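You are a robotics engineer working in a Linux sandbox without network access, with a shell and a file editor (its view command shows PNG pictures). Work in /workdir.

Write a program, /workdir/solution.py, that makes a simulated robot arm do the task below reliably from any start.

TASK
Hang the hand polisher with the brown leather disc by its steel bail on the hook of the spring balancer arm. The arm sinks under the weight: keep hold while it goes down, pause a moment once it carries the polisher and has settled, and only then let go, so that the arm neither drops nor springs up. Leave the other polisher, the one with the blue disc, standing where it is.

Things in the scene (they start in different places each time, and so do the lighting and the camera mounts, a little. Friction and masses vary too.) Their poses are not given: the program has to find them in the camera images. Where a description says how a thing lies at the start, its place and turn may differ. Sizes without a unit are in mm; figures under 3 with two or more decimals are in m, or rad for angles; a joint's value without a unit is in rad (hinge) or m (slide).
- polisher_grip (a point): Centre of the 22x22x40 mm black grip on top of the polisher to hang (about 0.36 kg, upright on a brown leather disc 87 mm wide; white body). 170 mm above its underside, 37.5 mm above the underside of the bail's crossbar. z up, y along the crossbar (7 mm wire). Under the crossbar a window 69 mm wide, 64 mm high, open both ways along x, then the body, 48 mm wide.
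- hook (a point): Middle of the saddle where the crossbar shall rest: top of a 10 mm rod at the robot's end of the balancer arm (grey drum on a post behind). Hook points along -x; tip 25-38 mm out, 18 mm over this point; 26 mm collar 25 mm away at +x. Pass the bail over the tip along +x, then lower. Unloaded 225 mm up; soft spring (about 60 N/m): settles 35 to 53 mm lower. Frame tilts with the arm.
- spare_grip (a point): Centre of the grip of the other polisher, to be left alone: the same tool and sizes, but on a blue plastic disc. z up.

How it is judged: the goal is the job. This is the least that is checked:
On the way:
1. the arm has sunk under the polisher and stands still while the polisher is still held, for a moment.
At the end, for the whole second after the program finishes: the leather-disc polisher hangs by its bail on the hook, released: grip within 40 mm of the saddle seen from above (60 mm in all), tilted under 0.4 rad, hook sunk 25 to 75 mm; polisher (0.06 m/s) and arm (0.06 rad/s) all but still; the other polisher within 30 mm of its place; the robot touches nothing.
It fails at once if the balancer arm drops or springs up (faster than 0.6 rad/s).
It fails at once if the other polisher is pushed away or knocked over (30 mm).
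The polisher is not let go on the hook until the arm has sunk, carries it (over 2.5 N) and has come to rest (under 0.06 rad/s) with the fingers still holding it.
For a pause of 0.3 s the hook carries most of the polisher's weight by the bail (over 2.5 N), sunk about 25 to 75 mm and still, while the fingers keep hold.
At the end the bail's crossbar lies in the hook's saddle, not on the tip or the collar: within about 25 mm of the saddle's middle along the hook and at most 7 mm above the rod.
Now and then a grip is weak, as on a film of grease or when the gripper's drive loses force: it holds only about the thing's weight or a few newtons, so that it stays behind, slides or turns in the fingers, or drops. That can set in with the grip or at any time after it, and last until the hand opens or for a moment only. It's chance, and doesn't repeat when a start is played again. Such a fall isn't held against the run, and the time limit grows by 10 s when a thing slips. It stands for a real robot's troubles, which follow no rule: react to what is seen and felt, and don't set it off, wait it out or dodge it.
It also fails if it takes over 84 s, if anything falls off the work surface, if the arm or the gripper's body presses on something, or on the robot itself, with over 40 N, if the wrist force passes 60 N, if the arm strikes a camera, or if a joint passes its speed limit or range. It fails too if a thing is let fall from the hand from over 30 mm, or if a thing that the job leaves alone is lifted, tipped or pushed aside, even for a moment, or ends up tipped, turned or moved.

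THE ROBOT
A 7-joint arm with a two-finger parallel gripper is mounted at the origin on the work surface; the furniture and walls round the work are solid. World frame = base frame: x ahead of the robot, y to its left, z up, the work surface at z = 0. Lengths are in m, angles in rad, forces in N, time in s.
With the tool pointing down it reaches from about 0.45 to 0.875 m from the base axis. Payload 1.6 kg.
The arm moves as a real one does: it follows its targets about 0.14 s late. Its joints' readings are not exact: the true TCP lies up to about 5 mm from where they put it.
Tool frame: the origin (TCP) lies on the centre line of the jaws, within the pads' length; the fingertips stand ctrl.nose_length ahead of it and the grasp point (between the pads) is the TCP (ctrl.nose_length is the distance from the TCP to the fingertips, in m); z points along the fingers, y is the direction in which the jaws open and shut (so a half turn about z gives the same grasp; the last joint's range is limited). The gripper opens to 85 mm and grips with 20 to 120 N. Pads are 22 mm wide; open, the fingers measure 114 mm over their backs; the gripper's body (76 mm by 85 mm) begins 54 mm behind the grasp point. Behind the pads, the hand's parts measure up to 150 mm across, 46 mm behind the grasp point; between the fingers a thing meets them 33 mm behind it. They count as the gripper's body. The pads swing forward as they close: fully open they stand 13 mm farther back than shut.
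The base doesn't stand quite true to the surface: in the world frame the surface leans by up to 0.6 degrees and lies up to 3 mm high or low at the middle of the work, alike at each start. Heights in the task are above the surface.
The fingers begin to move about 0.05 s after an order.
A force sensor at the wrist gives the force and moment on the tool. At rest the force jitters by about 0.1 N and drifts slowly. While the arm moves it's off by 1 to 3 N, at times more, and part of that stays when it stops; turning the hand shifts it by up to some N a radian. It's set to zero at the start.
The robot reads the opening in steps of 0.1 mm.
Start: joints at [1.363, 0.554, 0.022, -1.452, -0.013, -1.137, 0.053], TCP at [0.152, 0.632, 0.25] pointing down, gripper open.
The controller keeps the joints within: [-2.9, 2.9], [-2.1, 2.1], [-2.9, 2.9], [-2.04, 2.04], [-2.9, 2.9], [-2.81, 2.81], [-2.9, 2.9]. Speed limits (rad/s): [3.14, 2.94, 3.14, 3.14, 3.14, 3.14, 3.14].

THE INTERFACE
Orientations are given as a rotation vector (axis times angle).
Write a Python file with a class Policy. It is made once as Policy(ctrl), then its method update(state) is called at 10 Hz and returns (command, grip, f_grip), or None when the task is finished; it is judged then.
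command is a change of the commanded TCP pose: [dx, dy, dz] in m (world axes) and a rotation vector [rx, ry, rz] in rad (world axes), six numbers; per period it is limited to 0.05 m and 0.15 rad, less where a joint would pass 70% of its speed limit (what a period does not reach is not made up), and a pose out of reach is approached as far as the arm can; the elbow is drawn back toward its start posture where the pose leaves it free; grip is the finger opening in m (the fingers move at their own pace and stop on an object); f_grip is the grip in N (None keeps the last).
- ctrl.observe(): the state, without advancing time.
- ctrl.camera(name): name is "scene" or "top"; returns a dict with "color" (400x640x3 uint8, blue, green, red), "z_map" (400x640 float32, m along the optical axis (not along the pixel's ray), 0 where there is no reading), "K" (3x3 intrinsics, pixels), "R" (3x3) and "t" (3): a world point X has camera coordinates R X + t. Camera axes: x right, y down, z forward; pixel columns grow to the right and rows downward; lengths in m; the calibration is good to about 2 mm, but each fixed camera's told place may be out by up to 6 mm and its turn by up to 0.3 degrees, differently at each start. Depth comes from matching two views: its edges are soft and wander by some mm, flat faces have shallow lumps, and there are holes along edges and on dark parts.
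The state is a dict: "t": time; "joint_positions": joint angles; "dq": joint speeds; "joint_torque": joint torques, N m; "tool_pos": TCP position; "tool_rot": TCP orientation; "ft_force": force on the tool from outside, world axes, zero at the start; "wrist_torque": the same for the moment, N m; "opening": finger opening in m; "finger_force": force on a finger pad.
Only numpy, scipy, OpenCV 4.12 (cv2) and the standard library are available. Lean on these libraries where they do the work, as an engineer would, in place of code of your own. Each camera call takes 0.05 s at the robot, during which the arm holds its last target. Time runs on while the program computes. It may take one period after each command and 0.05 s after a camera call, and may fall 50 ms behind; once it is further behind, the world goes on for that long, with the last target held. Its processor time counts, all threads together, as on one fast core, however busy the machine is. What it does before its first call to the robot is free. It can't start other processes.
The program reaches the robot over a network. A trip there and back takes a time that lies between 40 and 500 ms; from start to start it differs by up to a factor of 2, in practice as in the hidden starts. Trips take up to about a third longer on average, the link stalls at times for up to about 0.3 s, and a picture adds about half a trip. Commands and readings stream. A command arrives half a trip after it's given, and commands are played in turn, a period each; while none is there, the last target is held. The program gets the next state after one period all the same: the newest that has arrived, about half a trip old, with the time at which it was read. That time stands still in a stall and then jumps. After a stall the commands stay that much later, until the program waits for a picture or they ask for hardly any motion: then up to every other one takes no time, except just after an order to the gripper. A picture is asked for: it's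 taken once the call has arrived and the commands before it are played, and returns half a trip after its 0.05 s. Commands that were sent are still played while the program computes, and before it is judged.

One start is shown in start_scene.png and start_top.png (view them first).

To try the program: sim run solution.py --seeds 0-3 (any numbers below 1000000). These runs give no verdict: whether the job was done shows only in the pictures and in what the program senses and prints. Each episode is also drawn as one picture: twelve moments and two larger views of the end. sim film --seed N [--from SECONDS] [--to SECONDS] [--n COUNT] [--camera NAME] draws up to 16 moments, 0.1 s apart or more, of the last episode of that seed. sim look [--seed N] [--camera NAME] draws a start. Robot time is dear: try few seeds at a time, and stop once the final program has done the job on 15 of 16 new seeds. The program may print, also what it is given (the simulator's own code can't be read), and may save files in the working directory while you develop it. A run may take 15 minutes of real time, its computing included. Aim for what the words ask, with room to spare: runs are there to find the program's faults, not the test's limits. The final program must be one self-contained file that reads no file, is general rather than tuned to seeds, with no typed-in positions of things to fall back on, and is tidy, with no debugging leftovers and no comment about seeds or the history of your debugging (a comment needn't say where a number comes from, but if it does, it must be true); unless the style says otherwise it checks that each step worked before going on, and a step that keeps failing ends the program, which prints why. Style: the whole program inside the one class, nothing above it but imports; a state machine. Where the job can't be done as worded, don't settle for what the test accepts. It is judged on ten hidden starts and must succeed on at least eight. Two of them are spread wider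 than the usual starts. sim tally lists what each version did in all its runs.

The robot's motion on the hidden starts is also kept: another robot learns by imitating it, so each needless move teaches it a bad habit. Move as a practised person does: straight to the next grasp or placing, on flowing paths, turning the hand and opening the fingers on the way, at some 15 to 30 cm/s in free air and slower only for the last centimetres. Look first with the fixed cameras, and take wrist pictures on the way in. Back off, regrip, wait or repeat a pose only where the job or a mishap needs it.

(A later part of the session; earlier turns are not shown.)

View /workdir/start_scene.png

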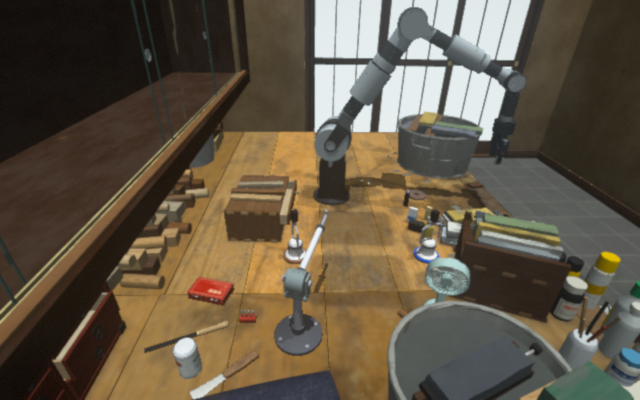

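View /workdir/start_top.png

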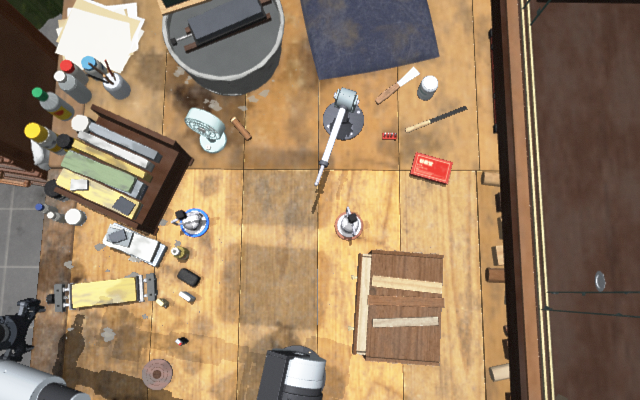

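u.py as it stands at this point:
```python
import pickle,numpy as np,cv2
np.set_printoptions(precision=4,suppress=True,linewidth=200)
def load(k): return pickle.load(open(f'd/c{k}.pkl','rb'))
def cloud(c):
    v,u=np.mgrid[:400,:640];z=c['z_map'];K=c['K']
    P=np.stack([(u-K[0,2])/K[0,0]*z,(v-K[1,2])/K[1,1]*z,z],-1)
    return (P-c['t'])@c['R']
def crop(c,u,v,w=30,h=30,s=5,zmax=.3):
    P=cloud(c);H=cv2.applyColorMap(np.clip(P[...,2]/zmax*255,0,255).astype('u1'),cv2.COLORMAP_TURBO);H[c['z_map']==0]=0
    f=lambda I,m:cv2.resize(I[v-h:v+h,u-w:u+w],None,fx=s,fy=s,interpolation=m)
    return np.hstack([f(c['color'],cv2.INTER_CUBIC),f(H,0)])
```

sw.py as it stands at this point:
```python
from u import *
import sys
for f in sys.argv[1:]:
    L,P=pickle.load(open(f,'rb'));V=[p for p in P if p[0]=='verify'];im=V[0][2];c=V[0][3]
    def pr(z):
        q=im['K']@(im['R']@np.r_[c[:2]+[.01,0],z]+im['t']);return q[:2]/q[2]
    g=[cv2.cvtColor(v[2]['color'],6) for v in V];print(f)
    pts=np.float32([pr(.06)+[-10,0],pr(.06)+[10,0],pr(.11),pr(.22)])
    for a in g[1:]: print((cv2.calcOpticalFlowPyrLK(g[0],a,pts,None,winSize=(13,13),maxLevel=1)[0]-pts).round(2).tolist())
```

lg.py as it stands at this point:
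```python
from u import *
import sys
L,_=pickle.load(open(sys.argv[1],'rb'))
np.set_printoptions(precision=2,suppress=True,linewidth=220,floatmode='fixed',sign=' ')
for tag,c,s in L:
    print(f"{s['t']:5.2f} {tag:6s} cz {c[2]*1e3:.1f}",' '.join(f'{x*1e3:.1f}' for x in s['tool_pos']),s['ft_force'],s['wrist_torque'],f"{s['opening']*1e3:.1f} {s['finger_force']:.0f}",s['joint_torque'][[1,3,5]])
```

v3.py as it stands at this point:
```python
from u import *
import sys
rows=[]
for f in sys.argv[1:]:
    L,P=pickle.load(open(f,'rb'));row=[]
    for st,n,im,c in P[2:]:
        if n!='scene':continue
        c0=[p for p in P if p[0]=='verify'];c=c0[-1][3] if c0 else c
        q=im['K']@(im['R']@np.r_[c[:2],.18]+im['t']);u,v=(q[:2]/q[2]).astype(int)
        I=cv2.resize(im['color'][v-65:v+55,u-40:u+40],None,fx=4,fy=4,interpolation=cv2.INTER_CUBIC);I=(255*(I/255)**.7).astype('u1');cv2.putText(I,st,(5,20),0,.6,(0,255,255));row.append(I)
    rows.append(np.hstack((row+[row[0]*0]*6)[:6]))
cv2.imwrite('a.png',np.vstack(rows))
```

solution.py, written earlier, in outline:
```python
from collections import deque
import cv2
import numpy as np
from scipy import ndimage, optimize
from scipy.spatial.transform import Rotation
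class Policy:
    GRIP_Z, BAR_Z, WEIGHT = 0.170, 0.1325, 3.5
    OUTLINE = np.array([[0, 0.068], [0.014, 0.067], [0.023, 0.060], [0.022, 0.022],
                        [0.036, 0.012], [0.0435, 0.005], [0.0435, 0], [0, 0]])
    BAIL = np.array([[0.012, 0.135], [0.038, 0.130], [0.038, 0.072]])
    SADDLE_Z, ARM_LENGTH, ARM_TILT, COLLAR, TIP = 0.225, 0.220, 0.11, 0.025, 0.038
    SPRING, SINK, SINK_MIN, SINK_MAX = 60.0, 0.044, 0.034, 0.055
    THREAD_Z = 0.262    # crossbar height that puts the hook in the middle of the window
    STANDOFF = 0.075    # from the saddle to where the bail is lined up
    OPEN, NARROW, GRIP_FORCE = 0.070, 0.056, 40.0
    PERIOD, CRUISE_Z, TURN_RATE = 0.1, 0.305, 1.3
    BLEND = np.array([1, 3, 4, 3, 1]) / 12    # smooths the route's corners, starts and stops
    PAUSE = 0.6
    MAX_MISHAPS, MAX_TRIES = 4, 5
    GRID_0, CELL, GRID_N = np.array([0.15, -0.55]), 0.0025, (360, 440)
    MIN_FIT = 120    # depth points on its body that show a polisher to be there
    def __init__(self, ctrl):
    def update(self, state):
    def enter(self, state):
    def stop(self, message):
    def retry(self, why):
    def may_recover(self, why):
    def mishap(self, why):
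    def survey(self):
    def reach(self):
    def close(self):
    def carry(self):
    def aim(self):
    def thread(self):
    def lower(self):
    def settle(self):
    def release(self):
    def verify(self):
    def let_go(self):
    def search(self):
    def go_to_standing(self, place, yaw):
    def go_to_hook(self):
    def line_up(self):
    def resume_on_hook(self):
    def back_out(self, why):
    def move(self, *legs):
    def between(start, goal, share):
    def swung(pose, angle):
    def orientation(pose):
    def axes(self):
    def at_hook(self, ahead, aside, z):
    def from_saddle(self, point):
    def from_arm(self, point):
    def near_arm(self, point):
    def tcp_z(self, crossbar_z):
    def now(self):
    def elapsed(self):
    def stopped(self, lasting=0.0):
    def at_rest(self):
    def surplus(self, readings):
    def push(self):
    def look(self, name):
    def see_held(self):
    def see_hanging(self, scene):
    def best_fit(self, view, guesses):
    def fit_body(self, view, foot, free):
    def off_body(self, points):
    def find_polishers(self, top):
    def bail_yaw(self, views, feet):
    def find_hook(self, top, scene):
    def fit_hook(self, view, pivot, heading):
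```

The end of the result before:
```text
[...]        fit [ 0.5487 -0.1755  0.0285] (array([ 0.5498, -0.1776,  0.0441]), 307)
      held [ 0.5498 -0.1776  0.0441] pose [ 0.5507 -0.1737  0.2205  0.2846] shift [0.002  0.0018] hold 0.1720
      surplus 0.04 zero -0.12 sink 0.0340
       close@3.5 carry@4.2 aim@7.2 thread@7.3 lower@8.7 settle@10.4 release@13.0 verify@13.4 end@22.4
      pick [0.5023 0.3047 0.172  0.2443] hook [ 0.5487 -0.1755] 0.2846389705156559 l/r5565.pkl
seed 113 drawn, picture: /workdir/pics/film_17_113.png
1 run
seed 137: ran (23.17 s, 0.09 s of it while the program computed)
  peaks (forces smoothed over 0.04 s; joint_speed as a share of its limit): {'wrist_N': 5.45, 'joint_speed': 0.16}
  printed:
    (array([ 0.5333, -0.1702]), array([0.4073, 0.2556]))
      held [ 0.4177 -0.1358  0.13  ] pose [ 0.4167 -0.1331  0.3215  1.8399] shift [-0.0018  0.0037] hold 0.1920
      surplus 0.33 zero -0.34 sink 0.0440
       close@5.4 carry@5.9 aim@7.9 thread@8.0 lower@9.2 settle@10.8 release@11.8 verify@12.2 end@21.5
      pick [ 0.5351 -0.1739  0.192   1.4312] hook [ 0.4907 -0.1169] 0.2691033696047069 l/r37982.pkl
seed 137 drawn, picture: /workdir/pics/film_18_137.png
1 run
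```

```bash
cd /workdir; cat > sw.py <<'E'
from u import *
import sys
from solution import Policy
for f in sys.argv[1:]:
    L,P=pickle.load(open(f,'rb'));V=[p for p in P if p[0]=='verify'];im=V[0][2];c=V[0][3]
    def pr(z):
        q=im['K']@(im['R']@np.r_[c[:2],z]+im['t']);return q[:2]/q[2]
    g=[cv2.cvtColor(v[2]['color'],6) for v in V];print(f)
    pts=np.float32([pr(.06)+[-10,0],pr(.06)+[10,0],pr(.22)])
    for v,a in zip(V,g):
        class C:
            def camera(s,n):return v[2]
        p=Policy(C());F=p.fit_body(p.look('scene'),np.r_[c[:2],.05],3)
        print('%.2f'%v[2].get('tt',0),(cv2.calcOpticalFlowPyrLK(g[0],a,pts,None,winSize=(13,13),maxLevel=1)[0]-pts).ravel().round(2),F[0]*1e3,F[1])
E
python3 sw.py l/r5565.pkl l/r37982.pkl; python3 lg.py l/r5565.pkl | cut -c1-100 | awk '$1>3.2 && $1<4.6 || $1>7 && $1<14'; python3 v3.py l/r5565.pkl l/r37982.pkl; sim film --seed 137 --from 4.5 --to 9.5 --n 16
```

View /workdir/a.png

View /workdir/pics/film_18_137.png

```text
l/r5565.pkl
14.61 [0. 0. 0. 0. 0. 0.] [ 549.2989 -175.4556   54.1243] 305
15.00 [ 0.83  0.01  0.13  0.05 -0.28  0.13] [ 549.7918 -172.561    52.9394] 278
15.48 [-0.4   0.13 -0.03 -0.01  0.12 -0.16] [ 550.6787 -176.9274   52.8453] 294
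15.88 [ 0.57 -0.04  0.1   0.03 -0.2   0.08] [ 549.3079 -172.4123   53.2859] 285
16.48 [ 0.85 -0.03  0.13  0.04 -0.29  0.16] [ 549.3366 -173.2832   53.1932] 267
16.95 [ 0.29  0.06  0.06  0.02 -0.11 -0.  ] [ 549.3667 -174.3276   53.422 ] 280
17.35 [-0.02  0.05  0.01  0.01  0.01 -0.  ] [ 550.1445 -175.0251   53.502 ] 298
17.93 [ 0.24  0.02  0.06  0.02 -0.09  0.03] [ 549.1844 -174.2711   53.4417] 291
18.31 [ 0.24  0.06  0.05  0.03 -0.09  0.04] [ 549.6486 -174.8218   53.4346] 293
18.79 [-0.01  0.04 -0.01  0.    0.01 -0.02] [ 549.8723 -174.217    53.4121] 287
19.39 [ 0.14  0.04  0.03  0.02 -0.05  0.06] [ 549.3153 -174.777    53.6481] 290
19.77 [ 0.3   0.04  0.06  0.02 -0.11  0.  ] [ 549.3582 -173.5217   54.8764] 290
20.27 [ 0.2   0.08  0.05  0.01 -0.05  0.05] [ 550.0033 -174.1415   53.3873] 289
20.84 [ 0.21  0.07  0.05  0.02 -0.04  0.03] [ 549.2684 -173.4822   53.9191] 294
21.23 [ 0.21  0.08  0.05  0.01 -0.04  0.04] [ 549.6978 -174.0629   53.0533] 288
21.62 [ 0.21  0.08  0.05  0.01 -0.04  0.04] [ 550.0684 -174.26     54.0664] 291
22.22 [ 0.21  0.08  0.06  0.01 -0.04  0.03] [ 550.1948 -173.5635   53.3442] 283
22.69 [ 0.21  0.08  0.05  0.01 -0.03  0.03] [ 549.9292 -174.0085   52.71  ] 271
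l/r37982.pkl
13.37 [0. 0. 0. 0. 0. 0.] [ 487.9611 -116.5174   43.5353] 444
13.75 [ 0.78 -0.18  0.4   0.02 -0.36  0.13] [ 487.0137 -115.2787   42.643 ] 412
14.24 [ 0.51 -0.12  0.3   0.04 -0.25  0.12] [ 486.9361 -113.7256   43.1078] 418
14.64 [ 0.12 -0.12  0.04 -0.04 -0.07  0.02] [ 487.8329 -116.3434   43.0235] 433
15.21 [ 0.25 -0.1   0.16  0.   -0.16  0.07] [ 487.6963 -115.9171   43.684 ] 414
15.72 [ 0.56 -0.11  0.29  0.03 -0.24  0.13] [ 486.5363 -114.1823   43.3233] 414
16.09 [ 0.28 -0.12  0.17  0.01 -0.16  0.08] [ 486.9495 -114.8976   44.042 ] 428
16.70 [ 0.31 -0.17  0.19  0.01 -0.16  0.07] [ 487.5206 -115.4907   43.6166] 434
17.10 [ 0.31 -0.14  0.23  0.01 -0.16  0.08] [ 487.6287 -114.8003   43.4917] 427
17.57 [ 0.31 -0.15  0.23  0.01 -0.17  0.07] [ 487.3556 -115.634    42.5994] 415
18.18 [ 0.31 -0.14  0.23  0.01 -0.17  0.06] [ 486.9865 -115.9835   43.3963] 421
18.58 [ 0.31 -0.14  0.23  0.01 -0.17  0.07] [ 487.3541 -115.6619   42.9809] 430
19.07 [ 0.31 -0.14  0.23  0.   -0.16  0.07] [ 486.7334 -115.7094   43.3543] 427
19.93 [ 0.31 -0.13  0.23  0.   -0.16  0.08] [ 487.648  -115.8741   43.3427] 432
20.32 [ 0.31 -0.14  0.23  0.   -0.17  0.07] [ 487.1074 -115.0743   43.148 ] 420
20.68 [ 0.31 -0.15  0.22  0.01 -0.17  0.08] [ 487.0459 -115.8729   43.6972] 415
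21.29 [ 0.3  -0.15  0.22  0.01 -0.17  0.07] [ 486.778  -114.8128   43.0372] 429
21.80 [ 0.31 -0.14  0.23  0.01 -0.16  0.07] [ 486.7497 -115.6324   43.9662] 436
 3.28 reach  cz 172.7 503.1 303.8 221.7 [ 0.90 -1.34  0.84] [-0.04 -0.01  0.03] 70.0 0 [-32.62  10.4
 3.38 reach  cz 172.0 503.3 303.1 207.7 [ 0.46 -0.79  0.10] [-0.00 -0.00  0.01] 70.0 0 [-35.92  10.5
 3.48 close  cz 172.0 502.9 303.6 193.7 [ 0.39 -1.15 -1.38] [-0.02  0.00  0.03] 70.0 0 [-38.39  10.2
 3.58 close  cz 172.0 502.5 304.6 184.0 [ 0.65 -2.07 -0.05] [-0.01  0.00  0.03] 70.0 0 [-39.19  10.1
 3.68 close  cz 172.0 502.3 305.1 177.6 [ 0.96 -1.15 -0.47] [-0.01  0.00  0.02] 70.0 0 [-39.56   9.9
 3.78 close  cz 172.0 502.4 305.2 174.1 [ 0.26 -0.70 -0.20] [-0.00  0.02  0.01] 70.0 0 [-38.75   9.7
 3.88 close  cz 172.0 502.5 305.2 172.9 [ 0.23 -1.36  0.26] [-0.00  0.01  0.03] 64.2 0 [-40.43   9.3
 3.98 close  cz 172.0 502.4 305.2 172.0 [ 0.48 -0.81 -0.05] [-0.01 -0.01  0.02] 48.3 0 [-45.63   9.3
 4.08 close  cz 172.0 502.4 305.2 171.8 [ 0.50 -1.08  0.20] [-0.00  0.02  0.01] 33.1 0 [-44.86   9.2
 4.18 carry  cz 173.3 502.6 305.0 172.2 [-0.07 -2.01  2.38] [-0.33  0.08 -0.03] 21.3 39 [-41.93   8.
 4.28 carry  cz 178.6 502.5 304.9 172.3 [ 0.70 -1.87 -0.32] [-0.31 -0.12  0.03] 21.3 39 [-43.66   9.
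 4.38 carry  cz 189.2 502.5 304.9 172.3 [ 0.85 -1.60 -0.51] [-0.35 -0.12  0.02] 21.3 39 [-44.19   9.
 4.48 carry  cz 203.2 502.5 304.9 172.3 [ 0.97 -1.79 -0.59] [-0.40 -0.14  0.02] 21.3 39 [-44.35   9.
 4.58 carry  cz 216.4 502.4 305.0 172.3 [ 0.74 -1.95 -2.12] [-0.30 -0.12  0.04] 21.3 39 [-46.21  10.
 7.08 carry  cz 309.5 470.7 -140.1 303.1 [ 0.53 -1.14 -3.16] [ 0.02  0.02  0.01] 21.3 39 [-15.83  16
 7.18 aim    cz 309.5 475.3 -156.1 306.5 [ 0.53 -2.71 -3.73] [-0.08  0.01  0.02] 21.3 39 [-24.76  14
 7.27 thread cz 309.5 479.2 -165.9 308.2 [ 0.67 -1.88 -2.88] [-0.10 -0.03  0.00] 21.3 39 [-30.73  13
 7.82 thread cz 309.5 484.7 -175.3 309.8 [ 0.52 -0.87 -3.06] [-0.02 -0.02  0.01] 21.3 39 [-33.73  13
 7.92 thread cz 309.5 484.6 -175.5 310.0 [ 0.59 -0.71 -3.06] [ 0.01 -0.00  0.01] 21.3 39 [-33.96  13
 8.02 thread cz 309.5 484.8 -175.6 309.9 [ 0.29 -0.83 -3.38] [-0.00  0.01  0.03] 21.3 39 [-32.77  14
 8.11 thread cz 309.5 485.6 -175.5 310.1 [-0.10 -0.59 -3.19] [ 0.01  0.05  0.01] 21.3 39 [-21.36  16
 8.22 thread cz 309.5 489.9 -175.6 311.0 [-0.23 -1.11 -3.16] [ 0.01  0.04  0.03] 21.3 39 [-16.57  16
 8.32 thread cz 308.8 497.3 -175.6 311.0 [-0.31 -1.02 -3.30] [ 0.01  0.03  0.00] 21.3 39 [-19.51  16
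 8.42 thread cz 306.1 507.1 -175.4 310.4 [ 0.47 -0.24 -3.16] [-0.02 -0.01 -0.01] 21.3 39 [-25.01  16
 8.52 thread cz 300.5 517.8 -175.0 309.7 [ 0.56 -0.74 -2.98] [-0.00 -0.01  0.01] 21.3 39 [-28.52  16
 8.62 thread cz 292.5 528.4 -174.6 309.4 [-0.01 -0.26 -3.15] [-0.00 -0.02  0.00] 21.3 39 [-30.04  15
 8.72 lower  cz 283.9 538.0 -174.1 308.3 [ 0.76 -1.40 -2.72] [-0.00 -0.05  0.02] 21.3 39 [-31.91  14
 8.82 lower  cz 276.5 544.7 -173.5 305.2 [ 0.01 -1.59 -3.59] [ 0.02 -0.03  0.01] 21.3 39 [-33.51  13
 8.92 lower  cz 270.8 549.0 -173.3 299.8 [ 0.76 -0.03 -2.88] [-0.03 -0.04  0.02] 21.3 39 [-33.88  10
 9.00 lower  cz 266.2 550.9 -173.5 294.1 [ 1.52 -1.17 -2.78] [-0.01 -0.06  0.02] 21.3 39 [-32.60  10
 9.11 lower  cz 262.0 550.8 -173.3 285.1 [ 0.27 -0.44 -3.20] [-0.01  0.01  0.03] 21.3 39 [-32.48  12
 9.22 lower  cz 257.9 550.7 -173.3 277.2 [ 1.07 -0.83 -4.10] [ 0.02  0.00  0.03] 21.3 39 [-33.40  12
 9.31 lower  cz 253.7 550.7 -173.3 271.8 [ 0.88 -0.56 -3.88] [ 0.02  0.01  0.02] 21.3 39 [-33.60  12
 9.42 lower  cz 249.6 550.8 -173.3 266.7 [ 0.23 -0.47 -2.32] [ 0.03  0.05  0.02] 21.3 39 [-32.39  11
 9.52 lower  cz 245.4 550.9 -173.3 262.6 [ 0.16 -0.61 -1.52] [ 0.06  0.05  0.02] 21.3 39 [-31.08  11
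 9.61 lower  cz 241.3 550.9 -173.3 258.8 [ 0.42 -0.24 -1.62] [ 0.06  0.08  0.02] 21.3 39 [-31.16  11
 9.72 lower  cz 237.1 550.9 -173.3 254.2 [ 0.58 -0.91 -0.85] [ 0.06  0.10 -0.00] 21.3 39 [-31.34  11
 9.82 lower  cz 233.0 550.8 -173.3 249.9 [ 0.13 -0.73 -1.11] [ 0.05  0.14  0.01] 21.3 39 [-31.46  10
 9.92 lower  cz 228.8 550.8 -173.3 245.7 [ 0.26 -0.44 -0.65] [ 0.08  0.16  0.04] 21.3 39 [-31.42  10
10.02 lower  cz 225.0 550.8 -173.3 241.6 [ 0.09 -0.69 -0.51] [ 0.08  0.17  0.01] 21.3 39 [-31.42  10
10.12 lower  cz 222.2 550.8 -173.3 237.4 [-0.87 -0.39 -0.13] [ 0.06  0.20  0.01] 21.3 39 [-31.22  10
10.21 lower  cz 220.8 550.8 -173.3 233.6 [-0.40 -1.08  0.03] [ 0.07  0.17  0.01] 21.3 39 [-31.37  10
10.32 lower  cz 220.5 550.9 -173.3 229.2 [-0.48 -0.56  0.65] [ 0.06  0.12  0.02] 21.3 39 [-31.84  10
10.40 settle cz 220.5 551.0 -173.3 226.1 [ 0.04 -0.73  0.57] [ 0.07  0.04  0.02] 21.3 39 [-32.63  10
10.52 settle cz 220.5 551.2 -173.2 222.9 [ 1.01 -0.68  0.66] [ 0.08 -0.07  0.01] 21.3 40 [-33.40   9
10.59 settle cz 220.5 551.1 -173.2 221.8 [ 0.95 -0.73  0.35] [ 0.13 -0.07  0.03] 21.3 40 [-33.32   9
10.72 settle cz 220.5 551.1 -173.1 221.1 [ 0.91 -0.43  0.83] [ 0.15 -0.07  0.02] 21.3 40 [-33.87   9
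10.82 settle cz 220.5 551.0 -173.1 220.8 [ 0.97 -0.41  0.90] [ 0.17 -0.08  0.00] 21.3 40 [-35.68   9
10.92 settle cz 220.5 550.9 -173.1 220.5 [ 0.92 -0.44  1.06] [ 0.18 -0.07  0.01] 21.3 40 [-38.03   9
11.02 settle cz 220.5 550.8 -173.2 220.3 [ 1.00 -0.07  0.87] [ 0.19 -0.06  0.01] 21.3 40 [-40.87   9
11.12 settle cz 220.5 550.8 -173.2 220.2 [ 1.01 -0.37  0.51] [ 0.19 -0.07  0.03] 21.3 40 [-41.15   9
11.21 settle cz 220.8 550.8 -173.2 220.4 [ 0.99 -0.07  0.58] [ 0.20 -0.05  0.02] 21.3 40 [-40.39   9
11.60 settle cz 221.9 550.7 -173.2 220.9 [ 0.51 -0.00  0.74] [ 0.24  0.03 -0.00] 21.3 40 [-40.30   9
11.71 settle cz 224.1 550.7 -173.2 220.9 [ 0.43  0.27  0.59] [ 0.27  0.02  0.03] 21.3 40 [-40.60   9
11.80 settle cz 226.9 550.8 -173.2 220.9 [ 0.09  0.13  0.49] [ 0.26  0.09  0.01] 21.3 40 [-41.28  10
11.91 settle cz 229.1 550.8 -173.3 221.3 [-0.38  0.24  0.36] [ 0.29  0.19  0.01] 21.3 39 [-41.66  11
12.00 settle cz 230.2 550.6 -173.2 222.1 [ 1.12 -0.11  0.16] [ 0.14 -0.11  0.01] 21.3 39 [-41.90  13
12.10 settle cz 230.5 550.2 -173.2 224.2 [-0.15 -0.60 -0.21] [ 0.14  0.05  0.02] 21.3 39 [-41.57  13
12.21 settle cz 230.5 550.1 -173.3 227.2 [-0.59 -0.34 -0.09] [ 0.18  0.25  0.00] 21.3 39 [-39.88  14
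12.30 settle cz 230.5 550.3 -173.3 229.2 [-0.11 -0.75  0.43] [ 0.13  0.25 -0.00] 21.3 39 [-38.96  14
12.41 settle cz 230.5 550.5 -173.4 230.5 [-0.48 -0.73  0.01] [ 0.11  0.25  0.02] 21.3 39 [-39.21  14
12.51 settle cz 230.5 550.6 -173.3 230.8 [-0.48 -0.66 -0.12] [ 0.08  0.25  0.02] 21.3 39 [-40.09  14
12.61 settle cz 230.5 550.7 -173.3 230.8 [-0.57 -0.65 -0.21] [ 0.10  0.25  0.02] 21.3 39 [-40.66  14
12.71 settle cz 230.5 550.8 -173.3 230.8 [-0.42 -0.69 -0.18] [ 0.09  0.24  0.03] 21.3 39 [-40.64  13
12.81 settle cz 230.5 550.9 -173.3 230.9 [-0.33 -0.47  0.06] [ 0.10  0.25  0.03] 21.3 39 [-40.48  13
12.90 settle cz 230.5 551.0 -173.3 231.0 [-0.28 -0.35 -0.27] [ 0.12  0.24  0.02] 21.3 39 [-40.39  13
13.00 release cz 230.5 551.1 -173.3 231.1 [-0.49 -0.25 -0.29] [ 0.11  0.25  0.02] 21.3 39 [-40.45  1
13.11 release cz 230.5 551.2 -173.3 231.2 [-0.46 -0.32 -0.30] [ 0.14  0.25  0.02] 21.3 39 [-40.48  1
13.20 release cz 230.5 551.3 -173.3 231.3 [-0.47 -0.50 -0.21] [ 0.15  0.26  0.03] 21.3 39 [-40.43  1
13.31 release cz 230.5 551.4 -173.4 231.3 [ 0.61 -0.68 -0.03] [ 0.01  0.01  0.02] 30.9 0 [-40.36   9
13.41 verify cz 231.7 551.2 -173.4 231.3 [ 0.69 -0.74  0.03] [-0.00 -0.00  0.02] 45.8 0 [-40.07  10.
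13.51 verify cz 236.3 551.0 -173.3 231.1 [ 0.49 -0.85  0.11] [ 0.01  0.01  0.02] 60.5 0 [-40.25  10.
13.60 verify cz 245.7 550.9 -173.3 231.0 [ 0.48 -1.07  0.13] [ 0.01  0.01  0.01] 69.9 0 [-40.17  10.
13.71 verify cz 258.5 550.9 -173.3 231.1 [ 0.49 -0.71  0.05] [-0.00  0.01  0.03] 70.0 0 [-41.32  10.
13.80 verify cz 272.5 550.5 -173.2 231.9 [ 0.36 -0.77 -0.79] [ 0.01  0.02  0.01] 70.0 0 [-44.48  14.
13.90 verify cz 285.3 549.9 -173.0 236.0 [ 0.85 -1.22 -0.28] [ 0.02  0.01  0.01] 70.0 0 [-47.15  15.
picture: /workdir/pics/part_1_137.png
```

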